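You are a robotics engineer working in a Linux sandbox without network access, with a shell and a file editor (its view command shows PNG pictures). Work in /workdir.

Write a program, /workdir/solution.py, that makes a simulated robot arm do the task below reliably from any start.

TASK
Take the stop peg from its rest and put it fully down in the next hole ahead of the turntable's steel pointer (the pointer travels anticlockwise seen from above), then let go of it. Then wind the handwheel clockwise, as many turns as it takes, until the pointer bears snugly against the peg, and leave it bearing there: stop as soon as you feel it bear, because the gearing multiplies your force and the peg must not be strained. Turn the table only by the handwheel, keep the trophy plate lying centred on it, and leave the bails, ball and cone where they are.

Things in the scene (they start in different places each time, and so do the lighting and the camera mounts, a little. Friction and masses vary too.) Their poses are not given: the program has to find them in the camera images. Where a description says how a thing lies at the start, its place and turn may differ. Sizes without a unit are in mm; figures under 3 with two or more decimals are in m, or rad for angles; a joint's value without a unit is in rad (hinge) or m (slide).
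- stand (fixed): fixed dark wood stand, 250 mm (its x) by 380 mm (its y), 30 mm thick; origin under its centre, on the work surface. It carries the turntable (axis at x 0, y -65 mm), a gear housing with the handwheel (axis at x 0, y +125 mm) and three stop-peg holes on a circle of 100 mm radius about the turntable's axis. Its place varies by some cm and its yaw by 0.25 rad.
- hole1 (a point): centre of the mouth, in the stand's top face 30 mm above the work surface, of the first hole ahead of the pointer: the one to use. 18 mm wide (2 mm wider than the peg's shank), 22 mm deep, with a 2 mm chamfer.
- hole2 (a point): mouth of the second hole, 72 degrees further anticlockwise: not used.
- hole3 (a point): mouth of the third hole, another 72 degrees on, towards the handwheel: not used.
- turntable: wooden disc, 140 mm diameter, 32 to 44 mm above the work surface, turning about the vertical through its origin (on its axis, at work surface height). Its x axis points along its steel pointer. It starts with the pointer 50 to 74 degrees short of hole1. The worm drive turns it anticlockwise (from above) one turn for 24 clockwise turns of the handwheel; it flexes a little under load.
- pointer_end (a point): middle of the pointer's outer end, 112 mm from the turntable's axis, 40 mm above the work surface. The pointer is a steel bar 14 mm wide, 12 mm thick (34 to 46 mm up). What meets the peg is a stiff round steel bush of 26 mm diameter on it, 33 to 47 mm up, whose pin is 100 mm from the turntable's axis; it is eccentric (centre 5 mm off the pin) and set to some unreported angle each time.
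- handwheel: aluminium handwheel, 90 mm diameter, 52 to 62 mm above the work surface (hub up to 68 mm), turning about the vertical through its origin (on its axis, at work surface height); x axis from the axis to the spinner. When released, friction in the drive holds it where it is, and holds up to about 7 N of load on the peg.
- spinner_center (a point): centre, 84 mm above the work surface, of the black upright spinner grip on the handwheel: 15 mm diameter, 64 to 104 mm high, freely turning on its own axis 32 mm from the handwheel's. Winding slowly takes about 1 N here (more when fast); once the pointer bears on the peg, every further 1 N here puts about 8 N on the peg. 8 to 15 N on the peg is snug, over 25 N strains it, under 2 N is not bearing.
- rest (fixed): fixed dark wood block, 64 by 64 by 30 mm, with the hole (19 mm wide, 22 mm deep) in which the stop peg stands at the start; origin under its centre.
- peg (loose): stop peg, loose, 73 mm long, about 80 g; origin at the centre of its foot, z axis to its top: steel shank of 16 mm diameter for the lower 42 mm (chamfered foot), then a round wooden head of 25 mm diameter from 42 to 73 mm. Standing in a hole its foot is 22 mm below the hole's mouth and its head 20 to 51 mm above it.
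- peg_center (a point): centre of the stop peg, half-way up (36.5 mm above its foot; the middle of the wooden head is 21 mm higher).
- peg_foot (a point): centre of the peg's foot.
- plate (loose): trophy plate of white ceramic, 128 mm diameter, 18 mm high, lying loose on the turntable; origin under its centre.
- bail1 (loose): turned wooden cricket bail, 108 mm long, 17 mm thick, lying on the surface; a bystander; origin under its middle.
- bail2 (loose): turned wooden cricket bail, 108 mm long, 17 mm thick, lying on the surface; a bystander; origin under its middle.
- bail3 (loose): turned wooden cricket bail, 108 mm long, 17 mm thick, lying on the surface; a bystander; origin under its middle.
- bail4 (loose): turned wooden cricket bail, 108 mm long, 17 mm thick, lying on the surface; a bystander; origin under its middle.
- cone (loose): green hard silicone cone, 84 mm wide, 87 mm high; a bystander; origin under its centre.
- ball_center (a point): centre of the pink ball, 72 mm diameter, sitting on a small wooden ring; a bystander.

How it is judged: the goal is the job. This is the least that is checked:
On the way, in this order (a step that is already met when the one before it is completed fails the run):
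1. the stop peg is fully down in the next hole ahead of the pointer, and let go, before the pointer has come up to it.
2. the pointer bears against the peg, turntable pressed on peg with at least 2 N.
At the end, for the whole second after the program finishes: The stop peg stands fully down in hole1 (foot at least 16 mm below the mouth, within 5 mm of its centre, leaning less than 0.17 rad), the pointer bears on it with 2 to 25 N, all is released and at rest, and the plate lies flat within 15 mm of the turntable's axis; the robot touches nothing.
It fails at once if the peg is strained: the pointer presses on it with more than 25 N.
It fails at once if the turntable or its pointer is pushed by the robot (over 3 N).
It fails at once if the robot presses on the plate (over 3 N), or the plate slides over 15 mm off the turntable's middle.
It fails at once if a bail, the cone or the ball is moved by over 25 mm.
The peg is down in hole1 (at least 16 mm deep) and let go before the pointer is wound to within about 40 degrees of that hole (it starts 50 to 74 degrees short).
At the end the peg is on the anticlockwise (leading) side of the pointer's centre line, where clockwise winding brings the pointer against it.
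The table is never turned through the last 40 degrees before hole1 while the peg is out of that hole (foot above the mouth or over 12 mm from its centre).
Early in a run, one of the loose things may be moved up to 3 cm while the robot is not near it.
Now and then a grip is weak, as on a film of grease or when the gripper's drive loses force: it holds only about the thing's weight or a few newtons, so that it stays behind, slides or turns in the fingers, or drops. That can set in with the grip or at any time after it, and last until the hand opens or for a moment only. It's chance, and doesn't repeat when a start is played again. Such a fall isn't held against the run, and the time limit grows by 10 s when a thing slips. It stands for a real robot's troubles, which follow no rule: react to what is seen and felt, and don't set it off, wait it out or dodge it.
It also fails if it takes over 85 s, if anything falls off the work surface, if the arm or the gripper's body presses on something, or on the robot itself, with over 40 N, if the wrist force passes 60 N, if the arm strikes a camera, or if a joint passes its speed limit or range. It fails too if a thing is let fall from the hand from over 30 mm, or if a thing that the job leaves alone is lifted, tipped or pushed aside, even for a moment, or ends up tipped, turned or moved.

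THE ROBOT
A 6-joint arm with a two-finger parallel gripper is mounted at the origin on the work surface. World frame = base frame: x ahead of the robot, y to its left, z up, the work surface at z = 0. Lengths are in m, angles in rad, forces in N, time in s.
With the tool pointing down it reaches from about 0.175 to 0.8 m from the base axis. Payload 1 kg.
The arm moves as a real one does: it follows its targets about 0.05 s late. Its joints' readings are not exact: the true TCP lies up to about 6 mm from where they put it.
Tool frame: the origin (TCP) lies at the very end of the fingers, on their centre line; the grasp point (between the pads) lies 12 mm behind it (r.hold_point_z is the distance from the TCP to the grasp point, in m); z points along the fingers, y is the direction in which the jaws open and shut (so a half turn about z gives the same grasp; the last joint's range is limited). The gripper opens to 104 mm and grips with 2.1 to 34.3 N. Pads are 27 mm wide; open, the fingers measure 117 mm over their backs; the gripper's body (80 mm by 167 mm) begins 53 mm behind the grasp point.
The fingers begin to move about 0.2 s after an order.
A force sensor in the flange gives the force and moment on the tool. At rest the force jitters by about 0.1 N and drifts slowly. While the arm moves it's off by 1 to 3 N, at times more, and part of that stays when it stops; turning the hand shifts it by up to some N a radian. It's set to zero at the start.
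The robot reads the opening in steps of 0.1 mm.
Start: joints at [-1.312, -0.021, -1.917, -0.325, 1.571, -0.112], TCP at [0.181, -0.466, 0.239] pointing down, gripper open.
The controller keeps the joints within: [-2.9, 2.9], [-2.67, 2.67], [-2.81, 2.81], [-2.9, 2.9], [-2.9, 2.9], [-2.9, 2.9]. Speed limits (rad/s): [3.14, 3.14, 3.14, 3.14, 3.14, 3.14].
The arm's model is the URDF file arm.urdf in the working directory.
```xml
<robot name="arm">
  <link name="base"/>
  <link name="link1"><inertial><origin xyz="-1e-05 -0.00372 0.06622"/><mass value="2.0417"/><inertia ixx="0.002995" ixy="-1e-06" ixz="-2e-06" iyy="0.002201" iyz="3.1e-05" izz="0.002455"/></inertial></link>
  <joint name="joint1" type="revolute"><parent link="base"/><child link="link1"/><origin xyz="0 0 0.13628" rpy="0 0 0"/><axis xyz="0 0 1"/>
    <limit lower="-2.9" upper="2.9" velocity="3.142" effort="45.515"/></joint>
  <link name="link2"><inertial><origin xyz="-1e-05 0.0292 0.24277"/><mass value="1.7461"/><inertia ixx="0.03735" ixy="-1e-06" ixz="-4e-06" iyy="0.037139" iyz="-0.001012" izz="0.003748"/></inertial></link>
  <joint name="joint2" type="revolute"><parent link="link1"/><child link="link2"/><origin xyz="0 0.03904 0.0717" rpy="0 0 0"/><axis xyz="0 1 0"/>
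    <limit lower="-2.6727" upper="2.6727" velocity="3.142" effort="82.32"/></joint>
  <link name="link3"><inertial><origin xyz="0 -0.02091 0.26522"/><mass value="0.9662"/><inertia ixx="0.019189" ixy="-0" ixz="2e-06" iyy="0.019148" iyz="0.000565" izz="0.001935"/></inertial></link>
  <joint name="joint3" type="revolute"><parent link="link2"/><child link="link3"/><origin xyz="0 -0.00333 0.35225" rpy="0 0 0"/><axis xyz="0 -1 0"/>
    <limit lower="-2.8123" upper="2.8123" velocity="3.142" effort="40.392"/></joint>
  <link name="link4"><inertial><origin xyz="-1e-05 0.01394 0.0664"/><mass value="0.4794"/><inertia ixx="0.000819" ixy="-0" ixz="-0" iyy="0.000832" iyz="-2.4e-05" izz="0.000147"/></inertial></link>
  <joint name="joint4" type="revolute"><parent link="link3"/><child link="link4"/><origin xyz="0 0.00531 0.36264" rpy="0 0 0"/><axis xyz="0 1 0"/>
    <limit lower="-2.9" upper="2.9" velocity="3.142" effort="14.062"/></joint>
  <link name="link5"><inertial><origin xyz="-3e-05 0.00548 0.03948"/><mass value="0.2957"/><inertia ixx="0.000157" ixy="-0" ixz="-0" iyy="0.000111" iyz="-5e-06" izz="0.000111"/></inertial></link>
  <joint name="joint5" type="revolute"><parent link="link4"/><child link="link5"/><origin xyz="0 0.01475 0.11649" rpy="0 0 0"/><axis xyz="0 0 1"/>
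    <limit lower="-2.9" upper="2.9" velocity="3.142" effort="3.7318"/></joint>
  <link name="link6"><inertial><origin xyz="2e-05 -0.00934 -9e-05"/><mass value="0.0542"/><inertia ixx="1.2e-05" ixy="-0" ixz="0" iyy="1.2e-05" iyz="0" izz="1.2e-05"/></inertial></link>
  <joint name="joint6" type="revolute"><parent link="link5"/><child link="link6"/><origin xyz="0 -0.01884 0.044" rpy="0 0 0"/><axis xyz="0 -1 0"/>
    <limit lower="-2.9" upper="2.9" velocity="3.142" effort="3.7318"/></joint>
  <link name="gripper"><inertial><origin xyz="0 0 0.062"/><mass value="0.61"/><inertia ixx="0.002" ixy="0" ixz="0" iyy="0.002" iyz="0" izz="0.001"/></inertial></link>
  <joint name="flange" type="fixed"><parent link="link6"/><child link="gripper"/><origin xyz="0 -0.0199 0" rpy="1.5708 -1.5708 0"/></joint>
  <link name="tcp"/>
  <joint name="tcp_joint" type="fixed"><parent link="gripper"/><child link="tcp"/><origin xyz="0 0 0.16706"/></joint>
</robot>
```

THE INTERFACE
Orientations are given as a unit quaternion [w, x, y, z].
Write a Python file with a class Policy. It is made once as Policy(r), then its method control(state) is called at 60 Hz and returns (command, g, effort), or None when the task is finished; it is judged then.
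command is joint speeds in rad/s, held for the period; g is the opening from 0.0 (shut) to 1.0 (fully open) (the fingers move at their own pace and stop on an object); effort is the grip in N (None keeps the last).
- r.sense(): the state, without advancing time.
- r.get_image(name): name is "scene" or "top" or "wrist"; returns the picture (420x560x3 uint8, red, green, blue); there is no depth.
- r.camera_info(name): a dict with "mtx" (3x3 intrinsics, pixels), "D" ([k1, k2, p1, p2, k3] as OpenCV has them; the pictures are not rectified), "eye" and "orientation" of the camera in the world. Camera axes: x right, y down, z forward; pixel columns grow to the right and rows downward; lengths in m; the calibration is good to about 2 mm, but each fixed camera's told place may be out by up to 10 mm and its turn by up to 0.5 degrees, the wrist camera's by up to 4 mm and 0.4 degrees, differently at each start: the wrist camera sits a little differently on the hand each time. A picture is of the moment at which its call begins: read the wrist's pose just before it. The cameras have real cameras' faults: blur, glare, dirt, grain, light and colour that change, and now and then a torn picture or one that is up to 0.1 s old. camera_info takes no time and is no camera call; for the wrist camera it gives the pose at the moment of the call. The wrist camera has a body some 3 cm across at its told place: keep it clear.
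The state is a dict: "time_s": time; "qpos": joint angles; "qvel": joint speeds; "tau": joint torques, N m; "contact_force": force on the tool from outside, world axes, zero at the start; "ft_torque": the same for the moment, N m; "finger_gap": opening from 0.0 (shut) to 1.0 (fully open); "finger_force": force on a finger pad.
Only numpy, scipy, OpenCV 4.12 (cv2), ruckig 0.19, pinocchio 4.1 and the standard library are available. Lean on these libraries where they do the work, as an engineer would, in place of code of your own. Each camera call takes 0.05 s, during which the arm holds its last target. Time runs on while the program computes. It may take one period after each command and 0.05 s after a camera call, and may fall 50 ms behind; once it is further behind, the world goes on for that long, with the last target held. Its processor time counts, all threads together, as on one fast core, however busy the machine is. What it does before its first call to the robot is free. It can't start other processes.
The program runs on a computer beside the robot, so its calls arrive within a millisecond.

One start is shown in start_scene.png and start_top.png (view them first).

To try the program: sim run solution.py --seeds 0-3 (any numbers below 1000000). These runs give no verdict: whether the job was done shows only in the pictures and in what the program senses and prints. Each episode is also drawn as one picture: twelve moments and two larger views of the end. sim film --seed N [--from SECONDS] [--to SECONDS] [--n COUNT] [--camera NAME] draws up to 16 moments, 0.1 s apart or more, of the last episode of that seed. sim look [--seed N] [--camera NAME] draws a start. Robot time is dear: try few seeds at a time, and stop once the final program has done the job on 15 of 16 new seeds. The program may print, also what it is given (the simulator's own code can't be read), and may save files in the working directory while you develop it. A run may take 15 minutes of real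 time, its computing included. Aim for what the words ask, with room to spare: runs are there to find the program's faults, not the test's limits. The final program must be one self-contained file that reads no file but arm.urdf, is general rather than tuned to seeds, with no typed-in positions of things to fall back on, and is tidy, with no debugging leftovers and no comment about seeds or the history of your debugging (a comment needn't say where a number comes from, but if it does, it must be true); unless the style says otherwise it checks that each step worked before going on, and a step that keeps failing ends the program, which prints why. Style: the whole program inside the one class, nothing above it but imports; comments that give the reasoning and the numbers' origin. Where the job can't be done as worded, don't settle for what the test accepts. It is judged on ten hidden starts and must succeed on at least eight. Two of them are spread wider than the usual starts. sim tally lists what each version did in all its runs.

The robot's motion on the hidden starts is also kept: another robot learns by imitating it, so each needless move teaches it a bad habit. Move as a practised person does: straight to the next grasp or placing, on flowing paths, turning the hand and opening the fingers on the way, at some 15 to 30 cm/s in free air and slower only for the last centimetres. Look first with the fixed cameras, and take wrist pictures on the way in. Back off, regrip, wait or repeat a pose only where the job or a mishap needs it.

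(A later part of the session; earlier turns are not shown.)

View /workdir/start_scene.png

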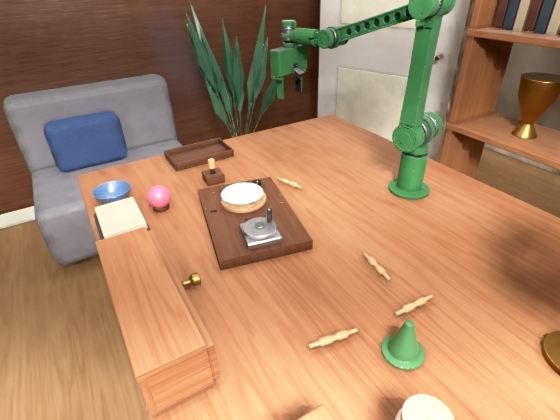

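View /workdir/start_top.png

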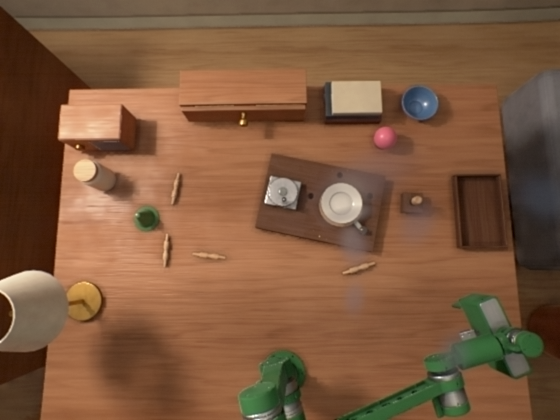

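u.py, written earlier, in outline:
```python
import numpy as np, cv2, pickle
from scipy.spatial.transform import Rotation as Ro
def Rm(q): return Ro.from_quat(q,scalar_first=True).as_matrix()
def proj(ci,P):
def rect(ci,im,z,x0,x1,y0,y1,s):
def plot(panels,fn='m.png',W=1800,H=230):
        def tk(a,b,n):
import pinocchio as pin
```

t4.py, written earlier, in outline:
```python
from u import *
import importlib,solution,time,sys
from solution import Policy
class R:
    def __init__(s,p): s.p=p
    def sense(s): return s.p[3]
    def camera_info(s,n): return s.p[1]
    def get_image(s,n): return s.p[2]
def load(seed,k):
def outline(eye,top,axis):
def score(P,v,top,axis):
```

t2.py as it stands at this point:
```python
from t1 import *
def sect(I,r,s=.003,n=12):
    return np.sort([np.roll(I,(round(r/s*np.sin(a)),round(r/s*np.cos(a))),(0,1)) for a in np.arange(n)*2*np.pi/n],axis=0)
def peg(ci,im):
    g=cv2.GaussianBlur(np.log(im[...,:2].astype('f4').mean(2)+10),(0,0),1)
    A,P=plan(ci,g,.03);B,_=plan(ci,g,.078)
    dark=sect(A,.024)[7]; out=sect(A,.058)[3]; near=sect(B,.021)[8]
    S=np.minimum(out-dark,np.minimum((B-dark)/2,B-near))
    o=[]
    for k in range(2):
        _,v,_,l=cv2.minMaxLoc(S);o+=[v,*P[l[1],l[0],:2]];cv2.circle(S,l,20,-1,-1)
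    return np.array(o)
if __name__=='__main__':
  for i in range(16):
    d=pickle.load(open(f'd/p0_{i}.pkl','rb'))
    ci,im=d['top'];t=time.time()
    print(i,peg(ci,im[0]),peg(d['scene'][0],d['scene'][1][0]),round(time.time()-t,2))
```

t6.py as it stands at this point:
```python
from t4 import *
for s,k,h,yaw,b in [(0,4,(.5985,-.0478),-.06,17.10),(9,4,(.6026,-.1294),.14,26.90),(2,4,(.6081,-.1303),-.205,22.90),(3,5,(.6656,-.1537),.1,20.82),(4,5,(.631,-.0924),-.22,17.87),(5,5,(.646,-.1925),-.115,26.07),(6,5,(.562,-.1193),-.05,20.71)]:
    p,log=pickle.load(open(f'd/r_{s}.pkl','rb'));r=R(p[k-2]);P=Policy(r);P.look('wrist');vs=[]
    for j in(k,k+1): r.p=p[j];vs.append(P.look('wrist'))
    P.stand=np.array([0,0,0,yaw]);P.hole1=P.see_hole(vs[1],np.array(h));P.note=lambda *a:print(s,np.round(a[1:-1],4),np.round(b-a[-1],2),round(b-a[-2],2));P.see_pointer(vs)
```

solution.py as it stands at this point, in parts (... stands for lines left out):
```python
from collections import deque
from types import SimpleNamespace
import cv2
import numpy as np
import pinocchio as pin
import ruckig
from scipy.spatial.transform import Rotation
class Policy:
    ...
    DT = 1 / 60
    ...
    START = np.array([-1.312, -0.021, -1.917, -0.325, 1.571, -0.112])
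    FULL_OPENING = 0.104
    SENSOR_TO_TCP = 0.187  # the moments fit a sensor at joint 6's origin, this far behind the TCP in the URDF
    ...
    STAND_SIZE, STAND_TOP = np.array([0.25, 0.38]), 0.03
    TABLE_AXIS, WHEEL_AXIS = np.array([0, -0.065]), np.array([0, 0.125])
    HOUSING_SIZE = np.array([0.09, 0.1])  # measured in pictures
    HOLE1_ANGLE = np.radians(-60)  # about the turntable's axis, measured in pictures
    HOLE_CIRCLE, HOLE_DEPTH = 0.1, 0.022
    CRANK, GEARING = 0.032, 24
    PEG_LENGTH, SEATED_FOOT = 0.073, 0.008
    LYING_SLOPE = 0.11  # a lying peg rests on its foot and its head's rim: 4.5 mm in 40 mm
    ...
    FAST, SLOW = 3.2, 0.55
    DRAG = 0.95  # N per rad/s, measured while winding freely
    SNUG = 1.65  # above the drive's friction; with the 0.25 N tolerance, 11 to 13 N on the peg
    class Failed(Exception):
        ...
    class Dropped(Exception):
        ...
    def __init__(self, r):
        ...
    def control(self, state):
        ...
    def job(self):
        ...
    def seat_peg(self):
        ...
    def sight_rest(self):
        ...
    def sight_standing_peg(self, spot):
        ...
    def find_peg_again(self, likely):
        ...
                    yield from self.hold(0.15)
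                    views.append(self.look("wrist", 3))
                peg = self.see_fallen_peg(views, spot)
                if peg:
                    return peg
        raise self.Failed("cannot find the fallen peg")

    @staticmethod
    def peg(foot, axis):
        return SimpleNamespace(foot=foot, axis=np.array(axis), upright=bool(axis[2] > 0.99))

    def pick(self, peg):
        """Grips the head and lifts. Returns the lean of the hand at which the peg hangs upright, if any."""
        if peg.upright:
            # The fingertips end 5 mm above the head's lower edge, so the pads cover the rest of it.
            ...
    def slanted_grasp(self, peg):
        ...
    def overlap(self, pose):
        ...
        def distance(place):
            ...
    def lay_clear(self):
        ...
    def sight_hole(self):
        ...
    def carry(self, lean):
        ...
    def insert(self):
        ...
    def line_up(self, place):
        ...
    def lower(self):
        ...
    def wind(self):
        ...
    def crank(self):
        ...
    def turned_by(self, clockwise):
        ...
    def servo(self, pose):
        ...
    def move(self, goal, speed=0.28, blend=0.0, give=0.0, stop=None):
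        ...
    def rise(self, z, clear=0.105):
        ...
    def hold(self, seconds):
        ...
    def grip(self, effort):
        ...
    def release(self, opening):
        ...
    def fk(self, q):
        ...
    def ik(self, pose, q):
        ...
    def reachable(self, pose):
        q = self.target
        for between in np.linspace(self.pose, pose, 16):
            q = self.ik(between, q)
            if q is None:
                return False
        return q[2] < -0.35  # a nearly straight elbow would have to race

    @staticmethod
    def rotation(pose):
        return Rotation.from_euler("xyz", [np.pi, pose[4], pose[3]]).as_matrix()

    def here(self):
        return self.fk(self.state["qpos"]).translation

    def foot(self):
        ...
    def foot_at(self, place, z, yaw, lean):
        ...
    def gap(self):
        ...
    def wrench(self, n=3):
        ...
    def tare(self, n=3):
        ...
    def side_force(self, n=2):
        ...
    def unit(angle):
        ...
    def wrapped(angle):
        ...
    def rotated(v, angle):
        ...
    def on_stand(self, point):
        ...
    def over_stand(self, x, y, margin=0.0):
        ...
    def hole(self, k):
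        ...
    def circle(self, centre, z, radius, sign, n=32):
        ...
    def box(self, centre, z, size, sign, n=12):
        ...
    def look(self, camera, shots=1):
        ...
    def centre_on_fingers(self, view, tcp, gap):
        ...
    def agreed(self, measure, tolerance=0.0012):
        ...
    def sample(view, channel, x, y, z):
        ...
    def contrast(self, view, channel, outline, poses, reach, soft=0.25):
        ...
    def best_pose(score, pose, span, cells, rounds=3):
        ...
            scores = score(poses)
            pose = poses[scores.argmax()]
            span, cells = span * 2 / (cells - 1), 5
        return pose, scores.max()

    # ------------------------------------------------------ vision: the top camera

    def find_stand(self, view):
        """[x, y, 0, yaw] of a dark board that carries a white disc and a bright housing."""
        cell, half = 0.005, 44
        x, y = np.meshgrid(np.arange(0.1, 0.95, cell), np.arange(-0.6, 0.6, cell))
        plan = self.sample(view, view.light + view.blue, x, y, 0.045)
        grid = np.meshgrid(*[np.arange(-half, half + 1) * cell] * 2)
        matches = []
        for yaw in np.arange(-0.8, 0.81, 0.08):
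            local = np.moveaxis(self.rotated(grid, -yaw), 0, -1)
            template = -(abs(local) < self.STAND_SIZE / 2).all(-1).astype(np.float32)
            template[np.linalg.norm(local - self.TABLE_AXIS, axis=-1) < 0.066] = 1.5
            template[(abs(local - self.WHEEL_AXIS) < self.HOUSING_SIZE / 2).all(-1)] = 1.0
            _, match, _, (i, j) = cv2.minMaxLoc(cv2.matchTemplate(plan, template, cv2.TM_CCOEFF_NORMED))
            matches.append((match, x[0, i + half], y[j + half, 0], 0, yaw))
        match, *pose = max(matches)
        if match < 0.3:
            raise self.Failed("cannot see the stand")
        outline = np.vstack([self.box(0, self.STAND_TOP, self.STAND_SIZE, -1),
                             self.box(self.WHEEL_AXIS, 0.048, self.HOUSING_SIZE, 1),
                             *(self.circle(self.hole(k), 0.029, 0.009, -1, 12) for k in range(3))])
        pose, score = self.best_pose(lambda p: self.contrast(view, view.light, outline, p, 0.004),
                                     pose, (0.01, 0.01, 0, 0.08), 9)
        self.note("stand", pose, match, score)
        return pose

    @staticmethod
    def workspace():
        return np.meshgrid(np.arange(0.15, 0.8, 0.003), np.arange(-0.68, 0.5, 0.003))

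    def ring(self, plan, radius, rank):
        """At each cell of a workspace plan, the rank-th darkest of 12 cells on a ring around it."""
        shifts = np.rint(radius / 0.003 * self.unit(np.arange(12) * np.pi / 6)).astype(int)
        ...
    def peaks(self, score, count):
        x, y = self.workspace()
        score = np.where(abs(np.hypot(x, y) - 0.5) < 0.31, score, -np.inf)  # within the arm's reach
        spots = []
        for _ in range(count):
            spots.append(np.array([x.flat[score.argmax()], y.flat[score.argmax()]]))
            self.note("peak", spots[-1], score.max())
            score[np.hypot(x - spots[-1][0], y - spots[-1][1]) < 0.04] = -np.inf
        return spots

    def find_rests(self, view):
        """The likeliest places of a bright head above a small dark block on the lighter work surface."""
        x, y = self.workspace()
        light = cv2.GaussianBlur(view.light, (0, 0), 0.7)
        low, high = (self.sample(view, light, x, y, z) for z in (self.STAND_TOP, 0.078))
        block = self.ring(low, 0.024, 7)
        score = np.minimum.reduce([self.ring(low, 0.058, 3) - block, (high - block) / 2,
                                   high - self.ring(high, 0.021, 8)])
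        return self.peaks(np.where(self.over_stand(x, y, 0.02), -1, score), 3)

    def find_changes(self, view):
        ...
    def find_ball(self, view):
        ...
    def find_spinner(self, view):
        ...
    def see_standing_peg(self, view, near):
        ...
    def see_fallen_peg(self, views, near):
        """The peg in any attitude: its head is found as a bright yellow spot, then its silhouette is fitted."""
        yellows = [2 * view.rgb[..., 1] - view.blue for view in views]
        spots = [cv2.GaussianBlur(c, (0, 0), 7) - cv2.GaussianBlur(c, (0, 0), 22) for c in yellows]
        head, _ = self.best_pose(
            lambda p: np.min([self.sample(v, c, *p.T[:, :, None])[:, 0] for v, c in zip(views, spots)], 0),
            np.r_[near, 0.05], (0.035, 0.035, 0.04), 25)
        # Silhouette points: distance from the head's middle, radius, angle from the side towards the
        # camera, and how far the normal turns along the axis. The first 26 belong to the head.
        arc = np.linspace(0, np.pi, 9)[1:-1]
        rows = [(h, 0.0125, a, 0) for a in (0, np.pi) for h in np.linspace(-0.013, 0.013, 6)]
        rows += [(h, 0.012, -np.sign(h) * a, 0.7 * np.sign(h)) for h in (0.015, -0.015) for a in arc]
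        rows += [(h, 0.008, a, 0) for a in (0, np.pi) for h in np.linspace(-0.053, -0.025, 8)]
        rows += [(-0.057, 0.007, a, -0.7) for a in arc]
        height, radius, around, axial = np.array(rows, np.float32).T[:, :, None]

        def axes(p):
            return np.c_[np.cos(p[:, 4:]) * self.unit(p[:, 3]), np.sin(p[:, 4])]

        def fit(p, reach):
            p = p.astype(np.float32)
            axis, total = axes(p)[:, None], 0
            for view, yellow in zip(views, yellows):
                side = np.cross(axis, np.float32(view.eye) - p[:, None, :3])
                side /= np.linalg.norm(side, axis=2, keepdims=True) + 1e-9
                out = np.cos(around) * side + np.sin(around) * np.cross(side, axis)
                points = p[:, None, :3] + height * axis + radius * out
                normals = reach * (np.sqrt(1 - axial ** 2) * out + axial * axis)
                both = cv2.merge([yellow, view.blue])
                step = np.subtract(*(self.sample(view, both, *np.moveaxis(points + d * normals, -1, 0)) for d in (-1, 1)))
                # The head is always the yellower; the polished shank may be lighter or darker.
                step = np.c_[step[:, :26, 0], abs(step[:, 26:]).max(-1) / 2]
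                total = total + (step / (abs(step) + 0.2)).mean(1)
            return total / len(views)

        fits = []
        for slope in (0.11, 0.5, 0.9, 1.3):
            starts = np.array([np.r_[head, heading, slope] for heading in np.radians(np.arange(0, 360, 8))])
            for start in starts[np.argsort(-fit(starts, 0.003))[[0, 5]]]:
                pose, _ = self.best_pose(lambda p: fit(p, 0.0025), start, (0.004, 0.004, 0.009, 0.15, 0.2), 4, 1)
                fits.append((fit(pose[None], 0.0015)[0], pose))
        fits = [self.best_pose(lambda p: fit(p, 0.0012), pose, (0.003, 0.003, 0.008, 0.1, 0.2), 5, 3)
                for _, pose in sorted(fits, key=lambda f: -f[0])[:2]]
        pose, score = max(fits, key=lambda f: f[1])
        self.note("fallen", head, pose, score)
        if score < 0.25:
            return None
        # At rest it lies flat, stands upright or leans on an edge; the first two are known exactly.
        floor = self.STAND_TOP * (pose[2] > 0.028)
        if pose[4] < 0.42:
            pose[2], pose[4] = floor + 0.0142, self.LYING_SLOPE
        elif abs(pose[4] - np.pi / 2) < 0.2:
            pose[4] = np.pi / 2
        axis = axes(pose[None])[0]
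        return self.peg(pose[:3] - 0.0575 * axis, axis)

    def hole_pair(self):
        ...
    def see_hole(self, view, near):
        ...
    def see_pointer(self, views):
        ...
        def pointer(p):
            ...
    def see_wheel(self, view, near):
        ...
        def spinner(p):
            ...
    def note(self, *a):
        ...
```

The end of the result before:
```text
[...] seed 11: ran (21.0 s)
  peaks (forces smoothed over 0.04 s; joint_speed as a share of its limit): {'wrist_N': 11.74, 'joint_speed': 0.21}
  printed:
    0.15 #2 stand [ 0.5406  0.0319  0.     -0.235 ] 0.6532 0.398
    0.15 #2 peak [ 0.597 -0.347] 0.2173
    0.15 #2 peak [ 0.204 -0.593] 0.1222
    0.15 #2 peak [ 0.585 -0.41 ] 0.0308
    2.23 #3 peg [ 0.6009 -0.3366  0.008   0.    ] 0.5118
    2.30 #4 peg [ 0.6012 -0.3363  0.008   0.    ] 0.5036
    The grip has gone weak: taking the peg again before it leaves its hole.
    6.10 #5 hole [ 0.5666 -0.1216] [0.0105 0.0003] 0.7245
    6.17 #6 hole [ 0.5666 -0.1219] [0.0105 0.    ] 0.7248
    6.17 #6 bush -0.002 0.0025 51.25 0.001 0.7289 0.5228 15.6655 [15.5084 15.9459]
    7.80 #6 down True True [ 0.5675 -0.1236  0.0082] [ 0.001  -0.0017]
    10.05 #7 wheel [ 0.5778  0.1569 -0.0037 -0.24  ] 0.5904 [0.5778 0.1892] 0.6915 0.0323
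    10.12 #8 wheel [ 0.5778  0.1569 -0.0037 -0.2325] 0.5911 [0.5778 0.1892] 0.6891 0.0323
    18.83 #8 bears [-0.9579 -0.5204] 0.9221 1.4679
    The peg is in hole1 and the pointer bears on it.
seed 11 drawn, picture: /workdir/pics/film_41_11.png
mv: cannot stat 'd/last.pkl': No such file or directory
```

```bash
cd /workdir; python -c "
from u import *
p,log=pickle.load(open('d/r_7.pkl','rb'));d=pickle.load(open('d/p0_12.pkl','rb'))
cv2.imwrite('m.png',np.vstack([np.hstack([d['top'][1][0],p[7][2]]),np.hstack([p[9][2],p[12][2]])])[...,::-1])"
mkdir -p L; for s in $(seq 100 159); do f=$(sim look --seed $s --camera top | sed 's/picture: //'); mv $f L/$s.png; done; ls L | wc -l
```

View /workdir/m.png

```text
60
```

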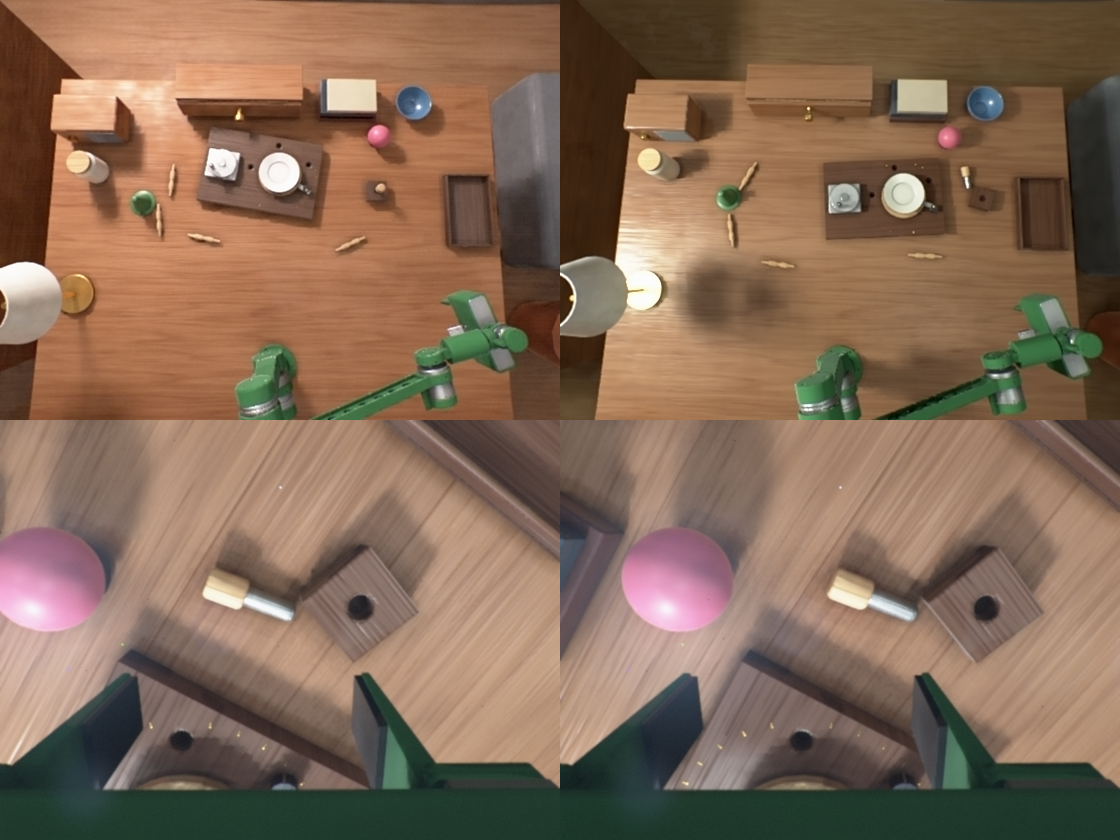

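```bash
cd /workdir; python - <<'E'
s=open('solution.py').read()
def rep(a,b):
    global s
    assert s.count(a)==1,a
    s=s.replace(a,b)
def block(a,b,new):
    global s
    i=s.index(a);j=s.index(b,i);s=s[:i]+new+s[j:]
block("    def find_stand(","    @staticmethod\n    def workspace",'''    def find_stand(self, view):
        """[x, y, 0, yaw] of the stand. A template of its white plate and bright housing on the dark
        board proposes a place for each yaw, and the fit of the full outline chooses among them."""
        cell, half = 0.005, 34
        x, y = np.meshgrid(np.arange(0.1, 0.95, cell), np.arange(-0.6, 0.6, cell))
        plan = self.sample(view, view.blue, x, y, 0.05)
        grid = np.meshgrid(*[np.arange(-half, half + 1) * cell] * 2)
        outline = np.vstack([self.box(0, self.STAND_TOP, self.STAND_SIZE, -1),
                             self.box(self.WHEEL_AXIS, 0.048, self.HOUSING_SIZE, 1, 6),
                             self.circle(self.TABLE_AXIS, 0.055, 0.066, 1, 16),
                             *(self.circle(self.hole(k), 0.029, 0.009, -1, 8) for k in range(3))])
        fits = []
        for yaw in np.arange(-0.8, 0.81, 0.08):
            local = np.moveaxis(self.rotated(grid, -yaw), 0, -1)
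            template = np.float32((np.linalg.norm(local - self.TABLE_AXIS, axis=-1) < 0.066)
                                  + 0.7 * (abs(local - self.WHEEL_AXIS) < self.HOUSING_SIZE / 2).all(-1))
            i, j = cv2.minMaxLoc(cv2.matchTemplate(plan, template, cv2.TM_CCOEFF_NORMED))[3]
            fits.append(self.best_pose(lambda p: self.contrast(view, view.light, outline, p, 0.006),
                                       [x[0, i + half], y[j + half, 0], 0, yaw], (0.012, 0.012, 0, 0), 5, 1))
        pose, score = self.best_pose(lambda p: self.contrast(view, view.light, outline, p, 0.004),
                                     max(fits, key=lambda fit: fit[1])[0], (0.008, 0.008, 0, 0.08), 7)
        self.note("stand", pose, score)
        if score < 0.2:
            raise self.Failed("cannot see the stand")
        return pose

''')
rep('''        return self.peaks(np.where(self.over_stand(x, y, 0.02), -1, score), 3)
''','''        # Knobs and glints can pass that test, but they lack the block's square outline.
        square, head = self.box(0, self.STAND_TOP, np.array([0.064, 0.064]), -1, 6), self.circle(0, 0.078, 0.0125, 1, 12)

        def fit(p):
            return np.minimum(*(self.contrast(view, view.light, outline, p, 0.004) for outline in (square, head)))

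        fits = [self.best_pose(fit, np.r_[spot, 0, 0], (0.008, 0.008, 0, 0.7), 9, 2)
                for spot in self.peaks(np.where(self.over_stand(x, y, 0.02), -1, score), 5)]
        fits.sort(key=lambda f: -f[1])
        self.note("rests", fits[0][0][:2], np.array([f[1] for f in fits]))
        return [pose[:2] for pose, score in fits if score > 0.12]
''')
rep('''            self.note("peak", spots[-1], score.max())
''','')
block("        fits = []\n        for slope in (0.11","            for start in starts",'''        # Two nearby views fix the head's direction well but not its height, so each way of lying is
        # tried at its own: flat on the surface or the stand, leaning on an edge, or standing.
        ray = head - np.mean([view.eye for view in views], 0)
        fits = []
        for slope, z in ((0.15, 0.014), (0.15, 0.044), (0.65, 0.042), (1.0, 0.053), (1.4, 0.06), (1.4, 0.087)):
            middle = head + ray * (z - head[2]) / ray[2]
            starts = np.array([np.r_[middle, heading, slope] for heading in np.radians(np.arange(0, 360, 8))])
''')
rep("start, (0.004, 0.004, 0.009, 0.15, 0.2), 4, 1)","start, (0.005, 0.005, 0, 0.15, 0.15), 5, 1)")
open('solution.py','w').write(s)
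E
cat > t7.py <<'E'
from t4 import *
import glob
d3=pickle.load(open('d/p0_3.pkl','rb'));items=[]
for i in range(16):
    d=pickle.load(open(f'd/p0_{i}.pkl','rb'));items.append((i,d['top'][0],d['top'][1][0]))
for f in sorted(glob.glob('L/*.png')): items.append((f[2:-4],d3['top'][0],cv2.imread(f)[...,::-1].copy()))
T=[]
for n,ci,im in items:
    P=Policy(R((0,ci,im,d3['st'])));o=[];P.note=lambda *a:o.extend(np.round(x,3) for x in a[1:]);t=time.time()
    v=P.look('top');P.stand=P.find_stand(v);r=P.find_rests(v);a=P.find_spinner(v);print(n,*o,round(time.time()-t,2))
    im=cv2.resize(im[...,::-1],None,fx=1.5,fy=1.5)
    for q,c in [(np.r_[P.on_stand(P.hole(0)),.03],(0,255,0)),(np.r_[r[0],.08],(255,0,0)),(np.r_[P.on_stand(P.WHEEL_AXIS)+.032*P.unit(a),.09],(0,0,255))]:
        cv2.circle(im,tuple((proj(ci,q)*1.5).astype(int)),9,c,1)
    T.append(cv2.putText(im[180:380,270:680].copy(),str(n),(0,15),0,.5,(255,255,255)))
T+=[T[0]*0]*(80-len(T))
for k in(0,1): cv2.imwrite(f'm{k}.png',np.vstack([np.hstack(T[40*k+5*j:40*k+5*j+5]) for j in range(8)]))
E
python t7.py
cat > t8.py <<'E'
from t4 import *
for s,near in((7,(.63,-.389)),(8,(.651,-.182)),(10,(.573,-.35))):
    p,log=pickle.load(open(f'd/r_{s}.pkl','rb'));r=R(p[3]);P=Policy(r);vs=[]
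    for j in(9,12): r.p=p[j];vs.append(P.look('wrist'))
    P.note=print;t=time.time();P.see_fallen_peg(vs,np.array(near));print(time.time()-t)
E
python t8.py
```

View /workdir/m0.png

View /workdir/m1.png

```text
0 [ 0.566  0.102  0.    -0.06 ] 0.433 [ 0.546 -0.321] [0.369 0.222 0.148 0.111 0.107] 0.25
1 [0.567 0.004 0.    0.22 ] 0.385 [ 0.574 -0.298] [0.255 0.155 0.13  0.127 0.107] 0.18
2 [ 0.6    0.026  0.    -0.207] 0.494 [ 0.218 -0.599] [0.243 0.243 0.225 0.198 0.069] 0.19
3 [ 0.596 -0.018  0.     0.107] 0.429 [ 0.52  -0.434] [0.226 0.178 0.156 0.113 0.077] 0.19
4 [ 0.602  0.063  0.    -0.22 ] 0.492 [ 0.513 -0.456] [0.293 0.176 0.17  0.167 0.121] 0.2
5 [ 0.603 -0.037  0.    -0.107] 0.402 [ 0.429 -0.329] [0.3   0.177 0.136 0.125 0.124] 0.2
6 [ 0.519  0.028  0.    -0.053] 0.436 [ 0.546 -0.282] [0.34  0.314 0.149 0.086 0.086] 0.2
7 [ 0.535 -0.125  0.     0.073] 0.506 [0.544 0.328] [0.22  0.196 0.195 0.183 0.15 ] 0.2
8 [0.527 0.032 0.    0.14 ] 0.503 [ 0.457 -0.397] [0.295 0.238 0.178 0.155 0.155] 0.19
9 [0.542 0.015 0.    0.14 ] 0.415 [ 0.422 -0.318] [0.284 0.163 0.153 0.129 0.104] 0.21
10 [ 0.556 -0.132  0.    -0.027] 0.554 [ 0.486 -0.426] [0.329 0.215 0.141 0.141 0.137] 0.22
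11 [ 0.541  0.032  0.    -0.24 ] 0.384 [0.803 0.123] [0.159 0.157 0.152 0.142 0.084] 0.22
12 [ 0.623  0.058  0.    -0.16 ] 0.28 [ 0.556 -0.335] [0.193 0.163 0.148 0.14  0.133] 0.24
13 [0.476 0.071 0.    0.04 ] 0.373 [ 0.208 -0.586] [0.205 0.196 0.119 0.113 0.108] 0.19
14 [ 0.553 -0.031  0.     0.193] 0.394 [ 0.576 -0.357] [0.261 0.142 0.121 0.109 0.05 ] 0.2
15 [ 0.542  0.035  0.    -0.013] 0.405 [ 0.51  -0.256] [0.33  0.236 0.191 0.132 0.083] 0.16
100 [ 0.578 -0.068  0.    -0.2  ] 0.406 [ 0.212 -0.57 ] [0.252 0.211 0.162 0.136 0.069] 0.2
101 [ 0.561 -0.123  0.    -0.2  ] 0.444 [ 0.488 -0.443] [0.254 0.246 0.174 0.129 0.034] 0.18
102 [ 0.552  0.127  0.    -0.06 ] 0.472 [ 0.396 -0.425] [0.259 0.207 0.164 0.127 0.102] 0.16
103 [0.464 0.048 0.    0.22 ] 0.373 [ 0.446 -0.252] [0.253 0.16  0.151 0.113 0.101] 0.19
104 [ 0.618  0.034  0.    -0.187] 0.437 [ 0.456 -0.414] [0.292 0.246 0.16  0.146 0.1  ] 0.18
105 [0.574 0.036 0.    0.013] 0.495 [ 0.478 -0.471] [0.31  0.204 0.139 0.094 0.086] 0.18
106 [0.525 0.025 0.    0.027] 0.409 [0.781 0.149] [0.277 0.26  0.17  0.112 0.091] 0.18
107 [0.526 0.053 0.    0.14 ] 0.457 [ 0.225 -0.564] [0.302 0.235 0.195 0.162 0.096] 0.13
108 [ 0.558 -0.012  0.    -0.04 ] 0.421 [ 0.578 -0.305] [0.277 0.23  0.227 0.216 0.113] 0.15
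109 [ 0.594  0.004  0.    -0.093] 0.382 [ 0.489 -0.262] [0.187 0.162 0.131 0.117 0.082] 0.14
110 [ 0.515  0.144  0.    -0.08 ] 0.424 [ 0.431 -0.412] [0.281 0.243 0.107 0.102 0.073] 0.14
111 [0.472 0.027 0.    0.12 ] 0.481 [ 0.508 -0.348] [0.286 0.221 0.199 0.154 0.152] 0.16
112 [ 0.572  0.099  0.    -0.213] 0.353 [ 0.534 -0.406] [0.3   0.202 0.191 0.14  0.118] 0.19
113 [ 0.492 -0.069  0.     0.073] 0.454 [ 0.52  -0.372] [0.222 0.208 0.197 0.187 0.096] 0.19
114 [0.572 0.    0.    0.107] 0.4 [0.484 0.399] [0.196 0.196 0.174 0.158 0.082] 0.19
115 [ 0.497 -0.083  0.     0.193] 0.388 [ 0.483 -0.451] [0.264 0.195 0.136 0.113 0.094] 0.18
fallen [ 0.6358 -0.3919  0.0167] [ 0.6382 -0.3939  0.014   0.2168  0.125 ] 0.5287662
1.0547866821289062
fallen [ 0.6568 -0.1798  0.0283] [ 0.6566 -0.1823  0.016   0.9899  0.25  ] 0.52342737
1.060727596282959
fallen [ 0.5839 -0.3507  0.0158] [ 0.5825 -0.3554  0.014   0.7128  0.225 ] 0.5238695
1.565019130706787
Traceback (most recent call last):
  File "/workdir/t7.py", line 10, in <module>
    v=P.look('top');P.stand=P.find_stand(v);r=P.find_rests(v);a=P.find_spinner(v);print(n,*o,round(time.time()-t,2))
                            ~~~~~~~~~~~~^^^
  File "/workdir/solution.py", line 688, in find_stand
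    raise self.Failed("cannot see the stand")
solution.Policy.Failed: cannot see the stand
```

```text
The path /workdir/m0.png does not exist. Please provide a valid path.
```

```text
The path /workdir/m1.png does not exist. Please provide a valid path.
```

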